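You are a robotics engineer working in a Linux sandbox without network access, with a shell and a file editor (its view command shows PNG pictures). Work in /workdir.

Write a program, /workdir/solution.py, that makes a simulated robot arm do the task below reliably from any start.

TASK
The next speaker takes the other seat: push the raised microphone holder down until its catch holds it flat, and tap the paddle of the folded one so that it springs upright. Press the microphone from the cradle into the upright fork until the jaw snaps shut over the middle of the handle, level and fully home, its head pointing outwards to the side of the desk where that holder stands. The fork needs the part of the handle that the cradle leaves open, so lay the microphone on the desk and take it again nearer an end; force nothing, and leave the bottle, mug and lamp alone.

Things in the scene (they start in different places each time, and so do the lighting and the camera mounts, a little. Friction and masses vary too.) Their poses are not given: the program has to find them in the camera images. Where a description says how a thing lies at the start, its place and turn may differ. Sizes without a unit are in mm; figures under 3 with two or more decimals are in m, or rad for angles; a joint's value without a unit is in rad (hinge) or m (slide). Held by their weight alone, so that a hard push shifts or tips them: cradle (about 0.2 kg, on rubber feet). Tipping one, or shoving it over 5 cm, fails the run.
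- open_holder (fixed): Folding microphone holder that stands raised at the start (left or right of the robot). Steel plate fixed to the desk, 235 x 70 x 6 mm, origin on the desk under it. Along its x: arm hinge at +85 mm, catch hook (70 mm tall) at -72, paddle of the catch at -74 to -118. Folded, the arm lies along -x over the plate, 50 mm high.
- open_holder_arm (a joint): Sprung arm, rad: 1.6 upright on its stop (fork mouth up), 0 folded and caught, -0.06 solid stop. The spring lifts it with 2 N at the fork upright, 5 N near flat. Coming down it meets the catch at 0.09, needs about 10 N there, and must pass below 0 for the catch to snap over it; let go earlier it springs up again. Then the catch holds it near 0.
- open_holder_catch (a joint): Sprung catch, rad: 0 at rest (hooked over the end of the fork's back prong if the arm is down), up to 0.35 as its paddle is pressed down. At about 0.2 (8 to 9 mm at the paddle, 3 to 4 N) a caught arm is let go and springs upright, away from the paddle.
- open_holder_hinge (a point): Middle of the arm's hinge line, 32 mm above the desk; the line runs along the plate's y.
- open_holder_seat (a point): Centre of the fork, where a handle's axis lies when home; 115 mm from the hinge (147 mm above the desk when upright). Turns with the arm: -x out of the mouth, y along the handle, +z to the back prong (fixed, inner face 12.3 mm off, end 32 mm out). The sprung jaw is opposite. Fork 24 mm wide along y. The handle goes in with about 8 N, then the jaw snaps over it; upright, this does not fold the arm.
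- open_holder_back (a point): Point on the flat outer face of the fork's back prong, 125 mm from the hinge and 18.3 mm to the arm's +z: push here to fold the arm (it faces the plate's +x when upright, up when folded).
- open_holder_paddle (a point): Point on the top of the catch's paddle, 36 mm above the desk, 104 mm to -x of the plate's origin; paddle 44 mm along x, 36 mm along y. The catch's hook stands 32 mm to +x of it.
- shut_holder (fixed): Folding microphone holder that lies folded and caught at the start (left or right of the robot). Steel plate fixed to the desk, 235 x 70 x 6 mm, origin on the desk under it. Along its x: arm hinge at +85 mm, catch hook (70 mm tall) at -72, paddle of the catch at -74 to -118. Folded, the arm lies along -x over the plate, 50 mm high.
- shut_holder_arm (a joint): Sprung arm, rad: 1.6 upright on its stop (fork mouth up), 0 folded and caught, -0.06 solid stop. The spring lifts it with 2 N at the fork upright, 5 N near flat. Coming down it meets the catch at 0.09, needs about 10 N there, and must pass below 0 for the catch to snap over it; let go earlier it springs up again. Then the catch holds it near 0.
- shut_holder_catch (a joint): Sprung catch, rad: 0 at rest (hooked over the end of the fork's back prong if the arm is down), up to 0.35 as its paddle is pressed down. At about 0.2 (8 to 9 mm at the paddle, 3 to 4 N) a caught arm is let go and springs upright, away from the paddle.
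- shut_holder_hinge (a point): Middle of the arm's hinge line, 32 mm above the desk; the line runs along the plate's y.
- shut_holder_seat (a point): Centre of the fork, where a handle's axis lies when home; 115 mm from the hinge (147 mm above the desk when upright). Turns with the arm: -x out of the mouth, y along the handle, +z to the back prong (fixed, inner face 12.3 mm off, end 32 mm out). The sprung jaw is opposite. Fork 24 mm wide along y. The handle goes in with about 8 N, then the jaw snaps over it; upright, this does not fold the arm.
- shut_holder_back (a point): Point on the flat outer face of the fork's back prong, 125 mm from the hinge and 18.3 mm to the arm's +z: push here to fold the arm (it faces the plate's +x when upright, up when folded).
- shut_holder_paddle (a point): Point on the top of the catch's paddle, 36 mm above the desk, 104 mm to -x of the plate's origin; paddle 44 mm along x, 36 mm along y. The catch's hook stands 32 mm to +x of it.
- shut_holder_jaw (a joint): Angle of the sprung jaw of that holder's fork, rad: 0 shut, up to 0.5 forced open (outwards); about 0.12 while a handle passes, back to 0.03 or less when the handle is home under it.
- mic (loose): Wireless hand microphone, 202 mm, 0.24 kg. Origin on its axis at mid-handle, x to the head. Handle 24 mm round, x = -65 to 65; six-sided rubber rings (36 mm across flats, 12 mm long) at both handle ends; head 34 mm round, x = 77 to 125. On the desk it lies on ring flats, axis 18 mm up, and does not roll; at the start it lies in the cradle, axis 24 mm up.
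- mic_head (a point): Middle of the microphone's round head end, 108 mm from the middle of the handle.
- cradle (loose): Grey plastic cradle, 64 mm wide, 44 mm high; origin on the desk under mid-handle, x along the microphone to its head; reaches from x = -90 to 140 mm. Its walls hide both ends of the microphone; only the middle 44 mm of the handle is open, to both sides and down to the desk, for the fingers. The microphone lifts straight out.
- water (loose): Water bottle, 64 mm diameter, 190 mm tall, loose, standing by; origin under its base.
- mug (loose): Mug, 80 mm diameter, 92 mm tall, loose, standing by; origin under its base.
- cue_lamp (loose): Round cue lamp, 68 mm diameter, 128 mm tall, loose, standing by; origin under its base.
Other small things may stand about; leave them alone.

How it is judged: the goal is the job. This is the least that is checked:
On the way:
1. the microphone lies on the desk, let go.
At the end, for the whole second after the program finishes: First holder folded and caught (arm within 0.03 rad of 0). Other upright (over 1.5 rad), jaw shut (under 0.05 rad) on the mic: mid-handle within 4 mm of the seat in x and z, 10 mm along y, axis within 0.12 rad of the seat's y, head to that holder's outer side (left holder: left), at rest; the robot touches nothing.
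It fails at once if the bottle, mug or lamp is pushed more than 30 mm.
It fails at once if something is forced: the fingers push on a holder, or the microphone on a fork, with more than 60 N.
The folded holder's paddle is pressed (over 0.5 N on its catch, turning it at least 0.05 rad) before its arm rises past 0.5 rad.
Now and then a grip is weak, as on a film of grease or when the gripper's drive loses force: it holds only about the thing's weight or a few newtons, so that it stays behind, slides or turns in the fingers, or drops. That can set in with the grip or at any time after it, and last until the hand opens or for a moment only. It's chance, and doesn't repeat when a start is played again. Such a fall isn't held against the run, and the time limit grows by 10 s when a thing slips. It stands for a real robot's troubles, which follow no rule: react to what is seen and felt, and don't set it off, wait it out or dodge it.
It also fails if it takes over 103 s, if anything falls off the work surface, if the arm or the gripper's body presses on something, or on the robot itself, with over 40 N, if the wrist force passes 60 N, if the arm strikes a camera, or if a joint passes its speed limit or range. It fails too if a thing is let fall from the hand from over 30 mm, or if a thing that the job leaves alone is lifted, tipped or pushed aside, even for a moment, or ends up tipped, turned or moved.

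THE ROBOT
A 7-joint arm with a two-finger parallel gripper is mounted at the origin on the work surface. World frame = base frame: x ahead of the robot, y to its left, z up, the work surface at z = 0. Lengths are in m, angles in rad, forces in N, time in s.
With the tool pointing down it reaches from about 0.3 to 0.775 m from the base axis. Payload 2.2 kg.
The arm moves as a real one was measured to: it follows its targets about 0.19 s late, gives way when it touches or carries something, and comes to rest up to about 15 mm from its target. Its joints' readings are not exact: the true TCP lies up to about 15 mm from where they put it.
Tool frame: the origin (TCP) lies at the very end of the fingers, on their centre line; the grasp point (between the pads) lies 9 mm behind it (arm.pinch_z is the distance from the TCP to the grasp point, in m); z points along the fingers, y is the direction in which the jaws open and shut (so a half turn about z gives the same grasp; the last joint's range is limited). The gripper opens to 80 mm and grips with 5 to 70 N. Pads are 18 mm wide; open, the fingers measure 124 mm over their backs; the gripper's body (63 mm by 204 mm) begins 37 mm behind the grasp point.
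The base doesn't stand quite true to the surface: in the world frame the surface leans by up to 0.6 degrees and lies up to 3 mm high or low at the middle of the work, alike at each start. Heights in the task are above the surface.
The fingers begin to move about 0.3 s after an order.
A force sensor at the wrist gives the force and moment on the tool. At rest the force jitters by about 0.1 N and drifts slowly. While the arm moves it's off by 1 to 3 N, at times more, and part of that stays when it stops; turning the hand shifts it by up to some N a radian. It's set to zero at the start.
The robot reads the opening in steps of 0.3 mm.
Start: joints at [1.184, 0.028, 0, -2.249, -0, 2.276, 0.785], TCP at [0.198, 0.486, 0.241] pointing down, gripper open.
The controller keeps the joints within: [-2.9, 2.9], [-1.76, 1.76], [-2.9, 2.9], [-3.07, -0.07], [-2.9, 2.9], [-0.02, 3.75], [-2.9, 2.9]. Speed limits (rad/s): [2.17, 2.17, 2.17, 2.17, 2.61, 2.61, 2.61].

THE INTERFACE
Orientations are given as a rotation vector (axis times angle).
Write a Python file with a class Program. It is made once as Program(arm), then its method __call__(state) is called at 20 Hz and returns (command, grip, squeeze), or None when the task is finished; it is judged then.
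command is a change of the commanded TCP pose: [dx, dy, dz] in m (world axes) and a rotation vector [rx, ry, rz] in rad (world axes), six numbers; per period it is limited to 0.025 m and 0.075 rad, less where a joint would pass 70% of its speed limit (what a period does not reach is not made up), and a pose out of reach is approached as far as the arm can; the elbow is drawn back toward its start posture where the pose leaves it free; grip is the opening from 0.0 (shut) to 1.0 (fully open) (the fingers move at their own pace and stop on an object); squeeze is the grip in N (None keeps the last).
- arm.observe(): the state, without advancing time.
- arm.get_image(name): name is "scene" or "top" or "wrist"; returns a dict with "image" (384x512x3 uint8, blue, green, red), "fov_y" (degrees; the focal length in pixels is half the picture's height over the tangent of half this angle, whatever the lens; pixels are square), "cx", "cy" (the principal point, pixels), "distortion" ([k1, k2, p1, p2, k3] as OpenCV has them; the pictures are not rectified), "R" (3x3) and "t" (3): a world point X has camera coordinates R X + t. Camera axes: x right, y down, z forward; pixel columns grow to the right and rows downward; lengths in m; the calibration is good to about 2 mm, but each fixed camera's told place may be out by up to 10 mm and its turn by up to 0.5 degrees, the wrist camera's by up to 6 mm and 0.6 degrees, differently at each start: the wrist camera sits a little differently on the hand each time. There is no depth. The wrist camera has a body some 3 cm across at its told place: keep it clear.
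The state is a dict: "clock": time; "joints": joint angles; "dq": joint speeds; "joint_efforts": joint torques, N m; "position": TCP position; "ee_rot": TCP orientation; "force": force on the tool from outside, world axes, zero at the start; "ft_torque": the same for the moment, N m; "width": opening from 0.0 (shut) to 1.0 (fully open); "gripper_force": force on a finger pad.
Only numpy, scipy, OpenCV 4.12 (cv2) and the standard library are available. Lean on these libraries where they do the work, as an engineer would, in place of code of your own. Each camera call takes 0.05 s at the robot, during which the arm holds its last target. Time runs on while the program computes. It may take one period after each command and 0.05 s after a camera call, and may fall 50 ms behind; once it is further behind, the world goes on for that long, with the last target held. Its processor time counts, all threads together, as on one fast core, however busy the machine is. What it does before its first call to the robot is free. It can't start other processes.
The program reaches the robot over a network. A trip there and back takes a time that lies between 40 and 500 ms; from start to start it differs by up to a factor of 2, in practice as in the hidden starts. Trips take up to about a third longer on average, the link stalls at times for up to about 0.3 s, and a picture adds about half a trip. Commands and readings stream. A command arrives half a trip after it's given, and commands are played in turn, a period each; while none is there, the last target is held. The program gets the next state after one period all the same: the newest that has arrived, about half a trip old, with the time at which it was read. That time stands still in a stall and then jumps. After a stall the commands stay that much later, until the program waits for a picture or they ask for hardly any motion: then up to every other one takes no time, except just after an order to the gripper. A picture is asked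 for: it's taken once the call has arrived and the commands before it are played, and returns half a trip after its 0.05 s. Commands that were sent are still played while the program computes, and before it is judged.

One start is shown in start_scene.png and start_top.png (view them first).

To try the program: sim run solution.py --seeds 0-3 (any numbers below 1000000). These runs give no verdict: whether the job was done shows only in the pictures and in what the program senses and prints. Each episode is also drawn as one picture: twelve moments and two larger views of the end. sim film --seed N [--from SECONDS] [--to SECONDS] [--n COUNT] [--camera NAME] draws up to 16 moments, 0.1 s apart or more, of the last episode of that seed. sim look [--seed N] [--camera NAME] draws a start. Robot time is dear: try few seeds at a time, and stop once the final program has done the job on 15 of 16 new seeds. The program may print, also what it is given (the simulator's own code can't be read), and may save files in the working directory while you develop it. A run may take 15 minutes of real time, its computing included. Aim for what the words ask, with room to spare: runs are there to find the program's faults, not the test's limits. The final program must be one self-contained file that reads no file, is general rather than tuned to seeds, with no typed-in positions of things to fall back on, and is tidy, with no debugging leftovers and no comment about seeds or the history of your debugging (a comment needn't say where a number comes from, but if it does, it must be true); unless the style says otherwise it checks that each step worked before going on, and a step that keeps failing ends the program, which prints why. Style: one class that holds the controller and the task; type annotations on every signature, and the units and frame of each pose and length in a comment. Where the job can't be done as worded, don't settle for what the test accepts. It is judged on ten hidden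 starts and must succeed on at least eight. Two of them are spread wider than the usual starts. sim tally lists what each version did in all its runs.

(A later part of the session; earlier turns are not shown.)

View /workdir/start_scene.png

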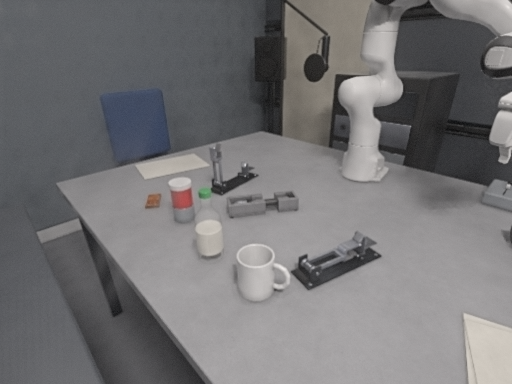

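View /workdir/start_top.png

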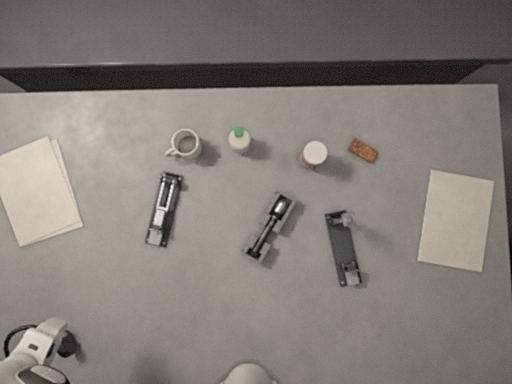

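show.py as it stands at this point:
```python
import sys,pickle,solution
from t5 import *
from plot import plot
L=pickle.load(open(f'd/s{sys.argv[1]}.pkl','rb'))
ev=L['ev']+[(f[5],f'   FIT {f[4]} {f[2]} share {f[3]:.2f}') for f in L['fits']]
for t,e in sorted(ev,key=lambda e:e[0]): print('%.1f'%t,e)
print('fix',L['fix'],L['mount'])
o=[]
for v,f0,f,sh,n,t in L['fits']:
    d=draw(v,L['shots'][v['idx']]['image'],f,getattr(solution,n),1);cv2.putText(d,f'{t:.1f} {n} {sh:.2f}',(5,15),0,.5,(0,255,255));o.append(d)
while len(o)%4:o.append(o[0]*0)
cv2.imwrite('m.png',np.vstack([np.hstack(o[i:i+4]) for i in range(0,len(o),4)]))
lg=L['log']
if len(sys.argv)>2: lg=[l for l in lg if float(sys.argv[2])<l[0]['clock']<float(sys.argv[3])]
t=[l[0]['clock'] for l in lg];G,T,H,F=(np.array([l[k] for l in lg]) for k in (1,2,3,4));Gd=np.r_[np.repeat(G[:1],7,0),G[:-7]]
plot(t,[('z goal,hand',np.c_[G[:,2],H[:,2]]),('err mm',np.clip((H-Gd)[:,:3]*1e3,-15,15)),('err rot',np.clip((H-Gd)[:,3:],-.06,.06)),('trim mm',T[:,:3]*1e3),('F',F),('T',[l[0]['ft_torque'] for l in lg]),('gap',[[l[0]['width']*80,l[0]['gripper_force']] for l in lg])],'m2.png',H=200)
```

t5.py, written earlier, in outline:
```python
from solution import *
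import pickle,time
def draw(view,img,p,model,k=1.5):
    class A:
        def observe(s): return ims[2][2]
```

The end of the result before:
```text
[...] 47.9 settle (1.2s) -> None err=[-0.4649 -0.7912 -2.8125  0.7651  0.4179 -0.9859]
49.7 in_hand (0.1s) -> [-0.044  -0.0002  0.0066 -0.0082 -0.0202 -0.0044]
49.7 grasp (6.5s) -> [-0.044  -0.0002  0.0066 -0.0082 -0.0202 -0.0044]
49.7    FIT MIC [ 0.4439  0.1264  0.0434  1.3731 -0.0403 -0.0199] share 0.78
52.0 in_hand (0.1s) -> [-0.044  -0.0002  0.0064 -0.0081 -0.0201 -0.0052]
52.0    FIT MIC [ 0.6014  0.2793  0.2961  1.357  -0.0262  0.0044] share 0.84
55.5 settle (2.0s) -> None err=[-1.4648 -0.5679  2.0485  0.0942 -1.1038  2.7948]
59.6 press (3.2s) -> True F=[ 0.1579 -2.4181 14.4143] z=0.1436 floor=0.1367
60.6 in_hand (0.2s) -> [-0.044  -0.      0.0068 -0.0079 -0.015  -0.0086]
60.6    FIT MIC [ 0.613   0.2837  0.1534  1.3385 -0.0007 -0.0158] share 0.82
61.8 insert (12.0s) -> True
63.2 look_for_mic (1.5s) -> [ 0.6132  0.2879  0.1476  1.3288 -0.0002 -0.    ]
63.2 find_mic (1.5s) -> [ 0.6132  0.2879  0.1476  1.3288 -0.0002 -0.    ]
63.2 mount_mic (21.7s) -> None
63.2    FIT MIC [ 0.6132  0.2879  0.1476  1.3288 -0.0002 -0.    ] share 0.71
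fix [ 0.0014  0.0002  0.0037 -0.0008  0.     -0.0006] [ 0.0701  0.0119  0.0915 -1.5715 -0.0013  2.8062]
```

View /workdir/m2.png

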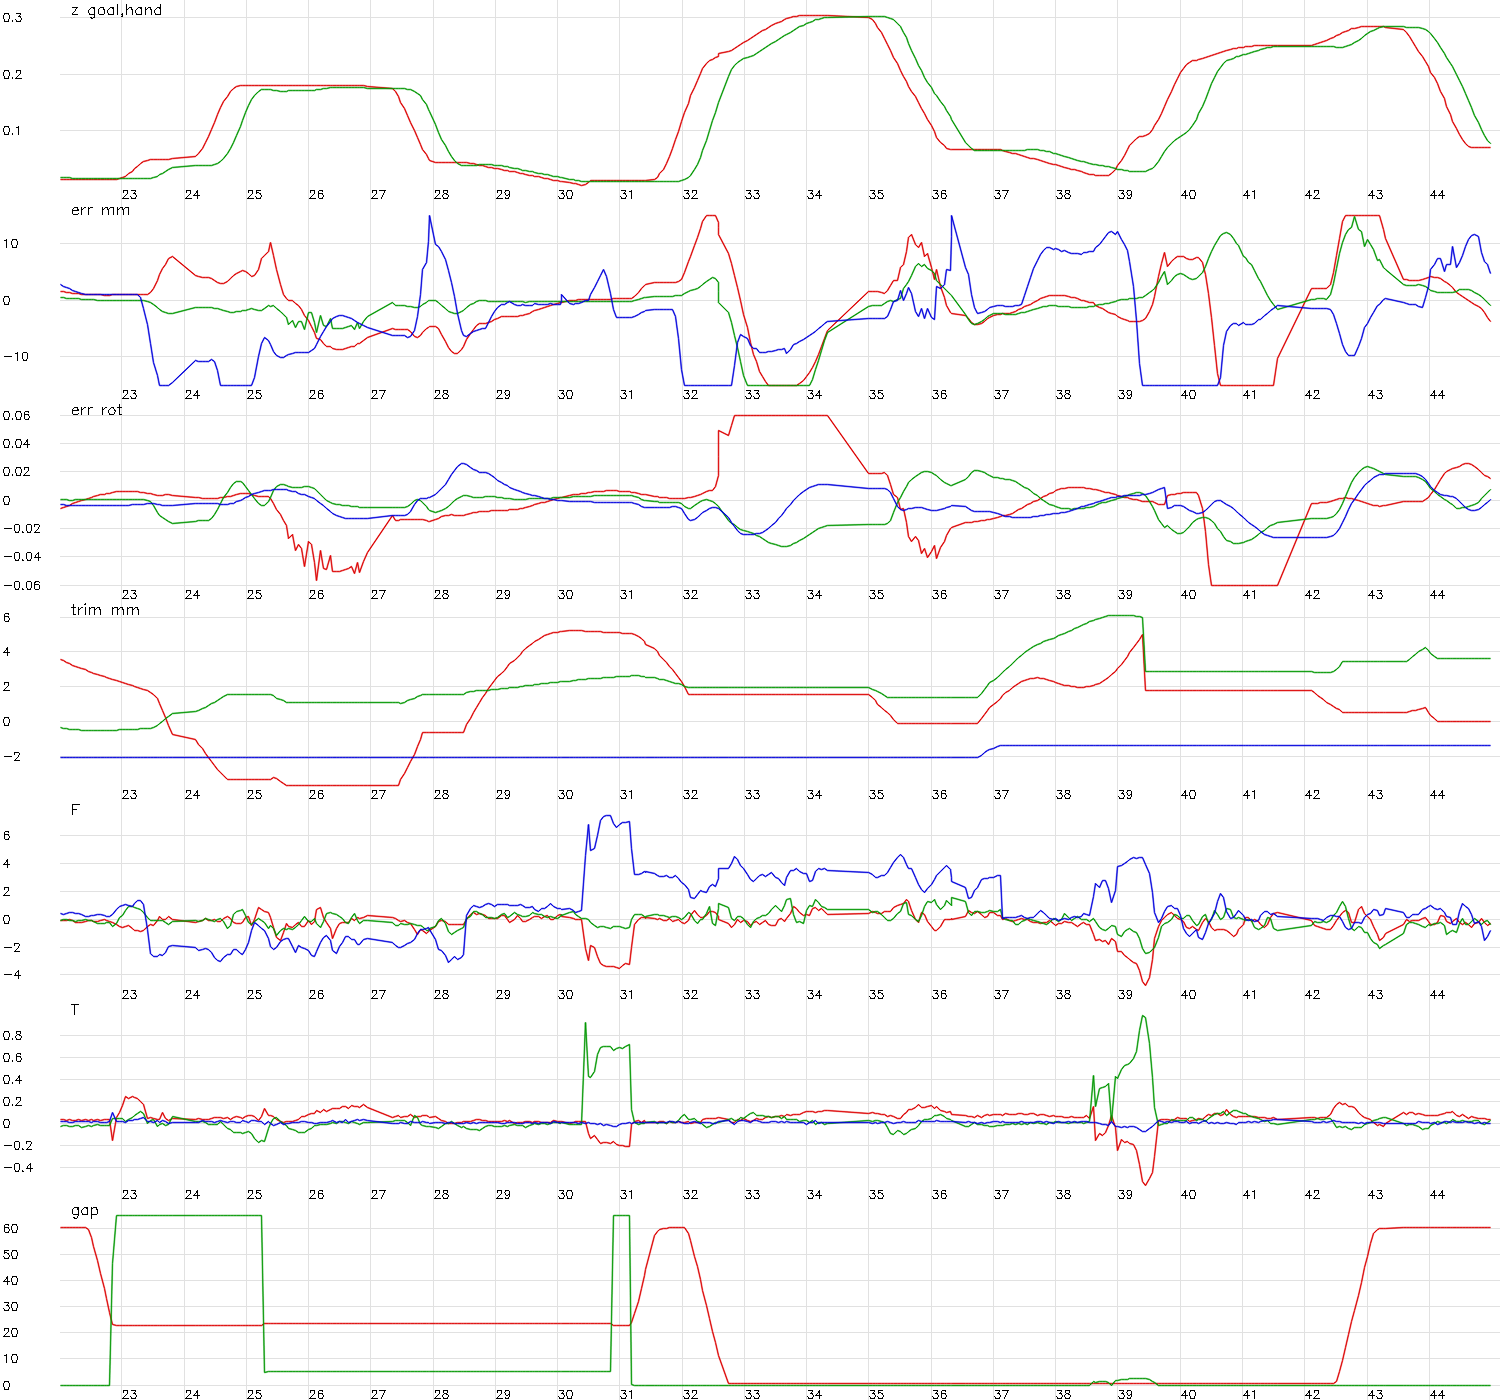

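```bash
cd /workdir && python3 show.py 12 | head -10
```

View /workdir/m.png

```text
0.0 rails 0.019
0.0 rails 0.397
0.0    FIT FINGERTIPS [ 0.1992  0.4876  0.2457  1.1819 -0.0017 -0.0007] share 0.91
4.2 locate (4.2s) -> [array([ 0.5003, -0.3204,  0.0046,  0.1532,  0.    ,  0.    ])]
4.2    FIT RAISED [ 0.5003 -0.3204  0.0046  0.1532  0.      0.0001] share 0.84
6.1 locate (1.9s) -> [array([ 0.5068, -0.3147,  0.0123,  0.1599,  0.    ,  0.    ])]
6.1 calibrate_lean (6.1s) -> [ 0.5187 -0.3042  0.0133  0.1588  0.      0.    ]
6.1    FIT RAISED [ 0.5068 -0.3147  0.0123  0.1599 -0.0007  0.    ] share 0.76
13.5 press (2.0s) -> False F=[-3.9547 -1.5506  6.2173] z=0.0492 floor=0.0508
15.6 rails 0.478
```

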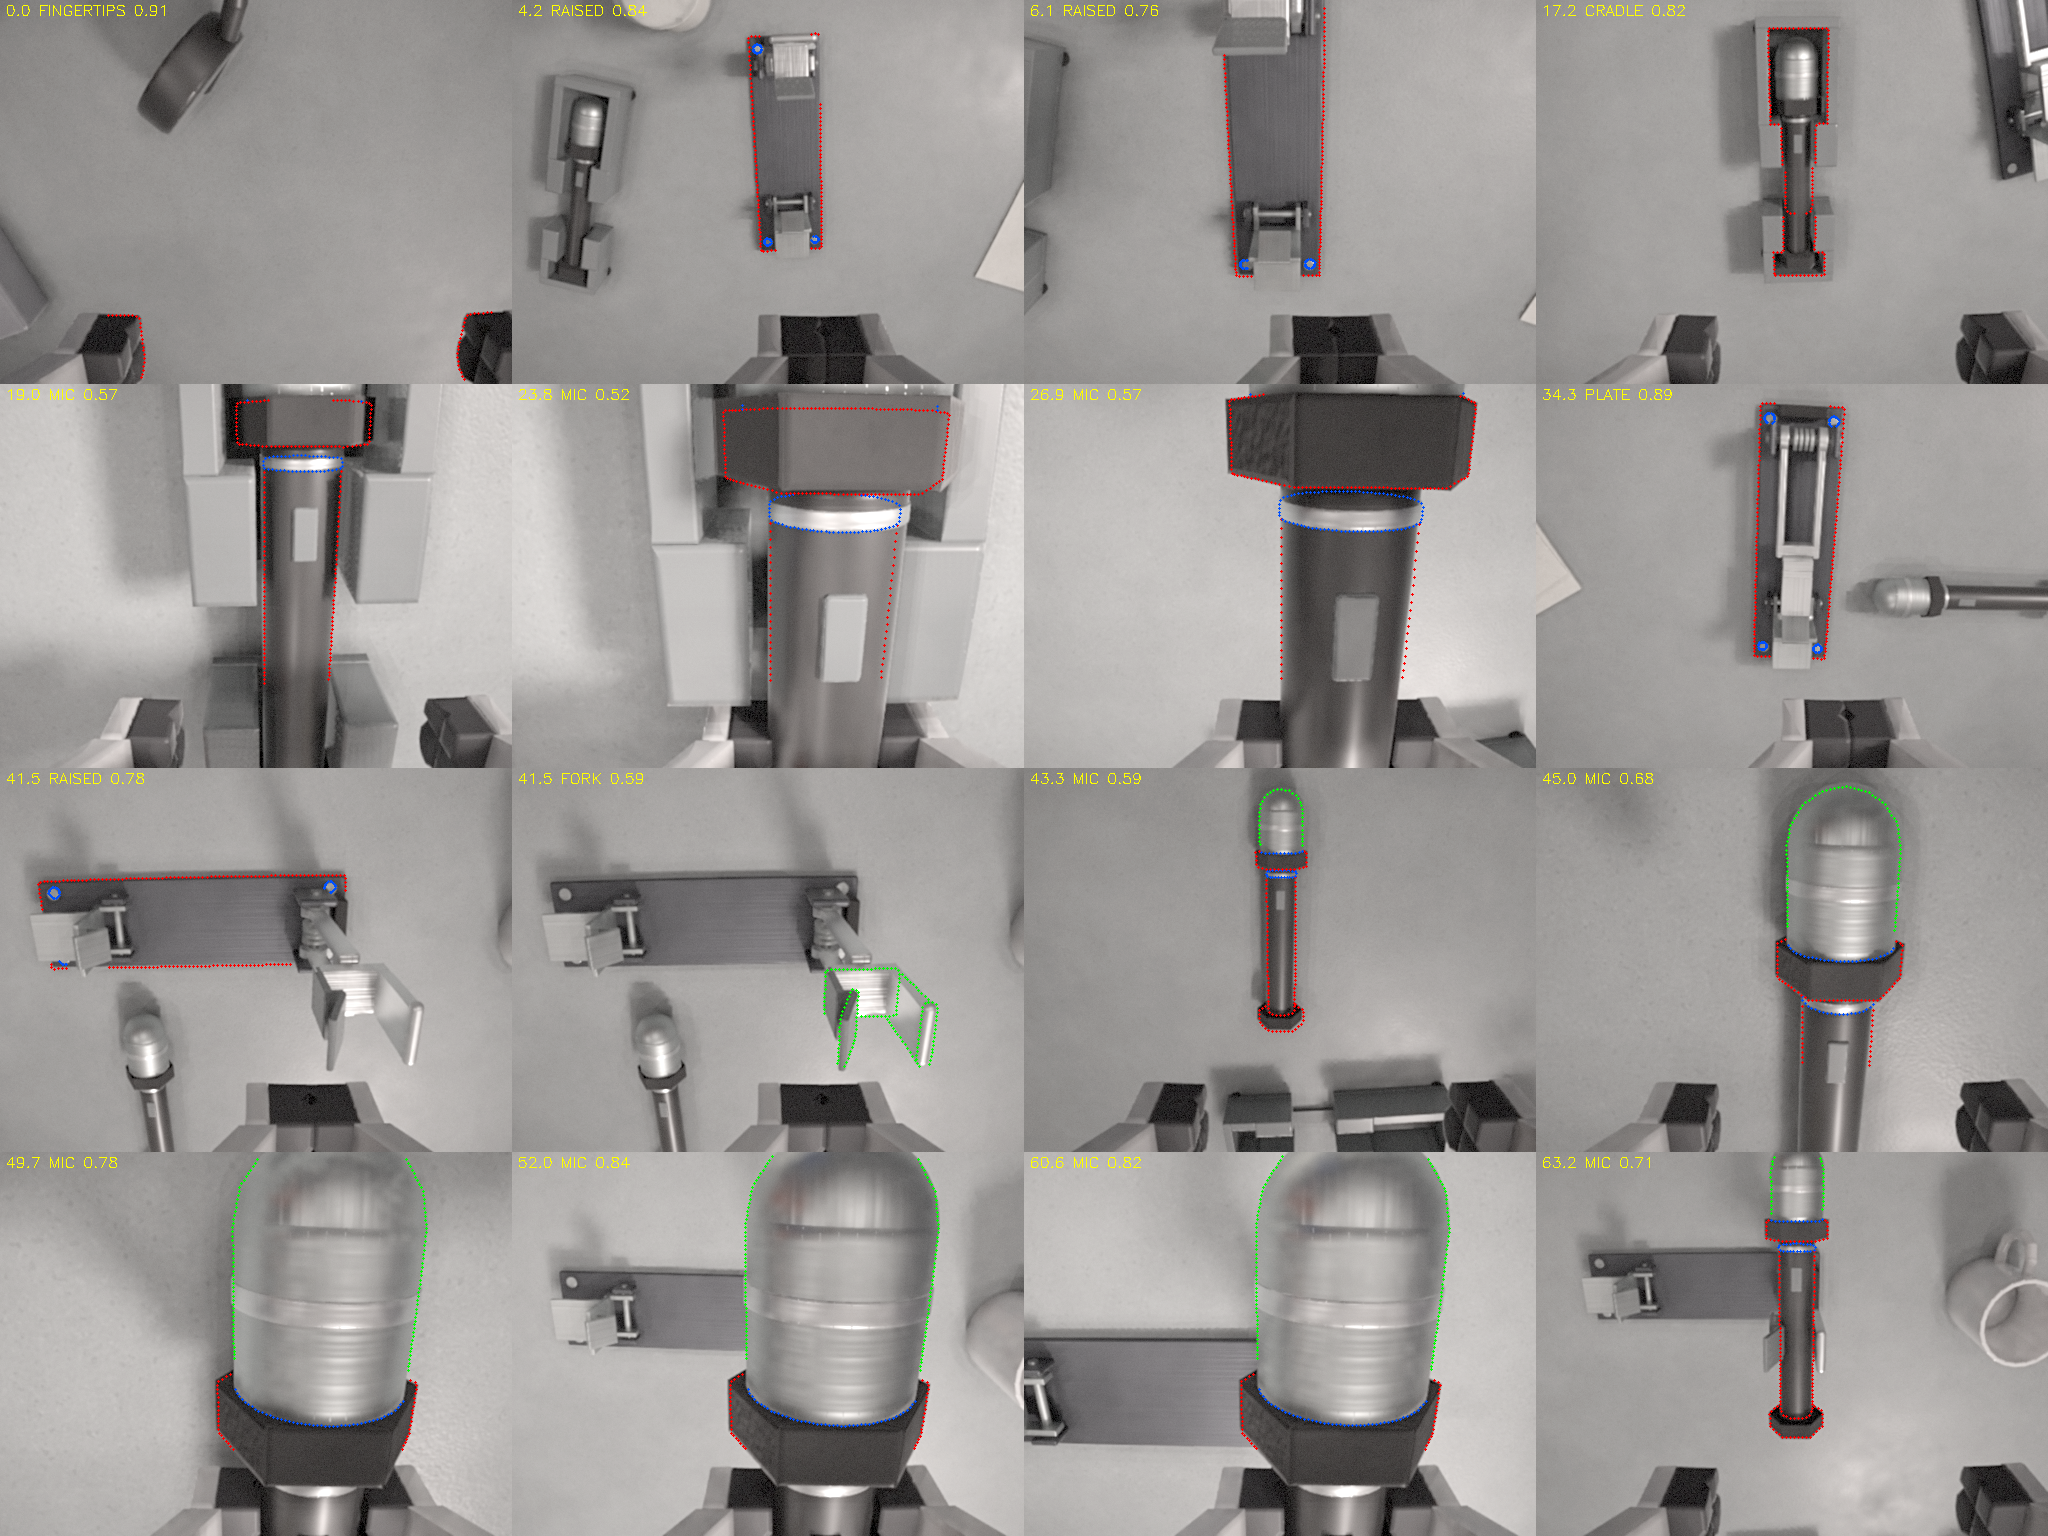

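```bash
cd /workdir && cat > t14.py <<'P'
from t5 import *
for s in (12,78,108,0,1,92,71,6,54):
    L=pickle.load(open(f'd/s{s}.pkl','rb'))
    R=[x for x in L['fits'] if x[4]=='RAISED'][:2]
    V=[dict(x[0],log=make_view(L['shots'][x[0]['idx']])['log']) for x in R]
    g=at_height(level(R[0][2]),0)+pose(.005,.005,0,.012)
    h,_=sweep(V[0],g,RAISED,(55,55),variants(np.arange(-2,3)*.025,np.arange(-3,4)*.004));h0=h[2]
    h,sh=refine(V[0],h,RAISED,STANDING,(5,3,2));h2,_=refine(V[0],h,RAISED,STANDING,(3,2))
    out=f'{s} high {h0*1e3:.1f}>{h[2]*1e3:.1f}>{h2[2]*1e3:.1f} {sh:.2f} |'
    for sz in (.003,.001,.0003):
        sp=STANDING.copy();sp[2]=sz
        l,_=sweep(V[1],level(h),RAISED,(55,55),variants(np.arange(-2,3)*.025));l,sh=refine(V[1],l,RAISED,sp,(5,3,2))
        b=np.arctan2(V[1]['hand'][1],V[1]['hand'][0]);d=Rotation.from_euler('z',-b).apply(l[:3]-h[:3])
        out+=f' z {l[2]*1e3:.1f} {sh:.2f} lean {np.array([d[1],-d[0]])/(V[0]["hand"][2]-V[1]["hand"][2])} |'
    print(out)
P
python3 t14.py
```

```text
12 high 4.0>4.7>4.9 0.84 | z 4.8 0.79 lean [0.0444 0.0129] | z 4.6 0.80 lean [0.044  0.0139] | z 4.7 0.80 lean [0.0441 0.0139] |
78 high 4.0>6.2>6.9 0.97 | z 4.5 0.90 lean [0.038  0.0134] | z 5.4 0.91 lean [0.0422 0.0105] | z 6.1 0.91 lean [0.045  0.0088] |
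108 high 4.0>3.2>3.1 0.98 | z 3.0 0.91 lean [0.0433 0.0038] | z 3.1 0.91 lean [0.0433 0.0037] | z 3.2 0.90 lean [0.0431 0.0034] |
0 high 8.0>5.4>4.0 0.89 | z 4.6 0.83 lean [0.0381 0.0051] | z 4.9 0.85 lean [0.0369 0.0041] | z 5.4 0.84 lean [0.034  0.0015] |
1 high 4.0>4.5>4.7 0.87 | z 6.8 0.88 lean [0.0508 0.0112] | z 5.1 0.91 lean [0.0453 0.0159] | z 4.5 0.89 lean [0.0437 0.0169] |
92 high 8.0>5.4>4.7 0.94 | z 3.9 0.91 lean [0.043  0.0101] | z 4.9 0.91 lean [0.0452 0.0029] | z 5.3 0.90 lean [0.0454 0.0026] |
71 high 0.0>0.8>1.1 0.98 | z 0.1 0.89 lean [0.0492 0.0107] | z 0.6 0.88 lean [0.0496 0.0112] | z 0.8 0.87 lean [0.0496 0.0112] |
6 high 4.0>2.8>2.6 0.96 | z 2.9 0.93 lean [0.0386 0.003 ] | z 2.8 0.93 lean [0.0388 0.0032] | z 2.8 0.92 lean [0.039  0.0034] |
54 high 4.0>5.1>5.3 0.96 | z 4.3 0.94 lean [0.0362 0.0101] | z 4.7 0.94 lean [0.0368 0.009 ] | z 5.1 0.94 lean [0.0374 0.008 ] |
```

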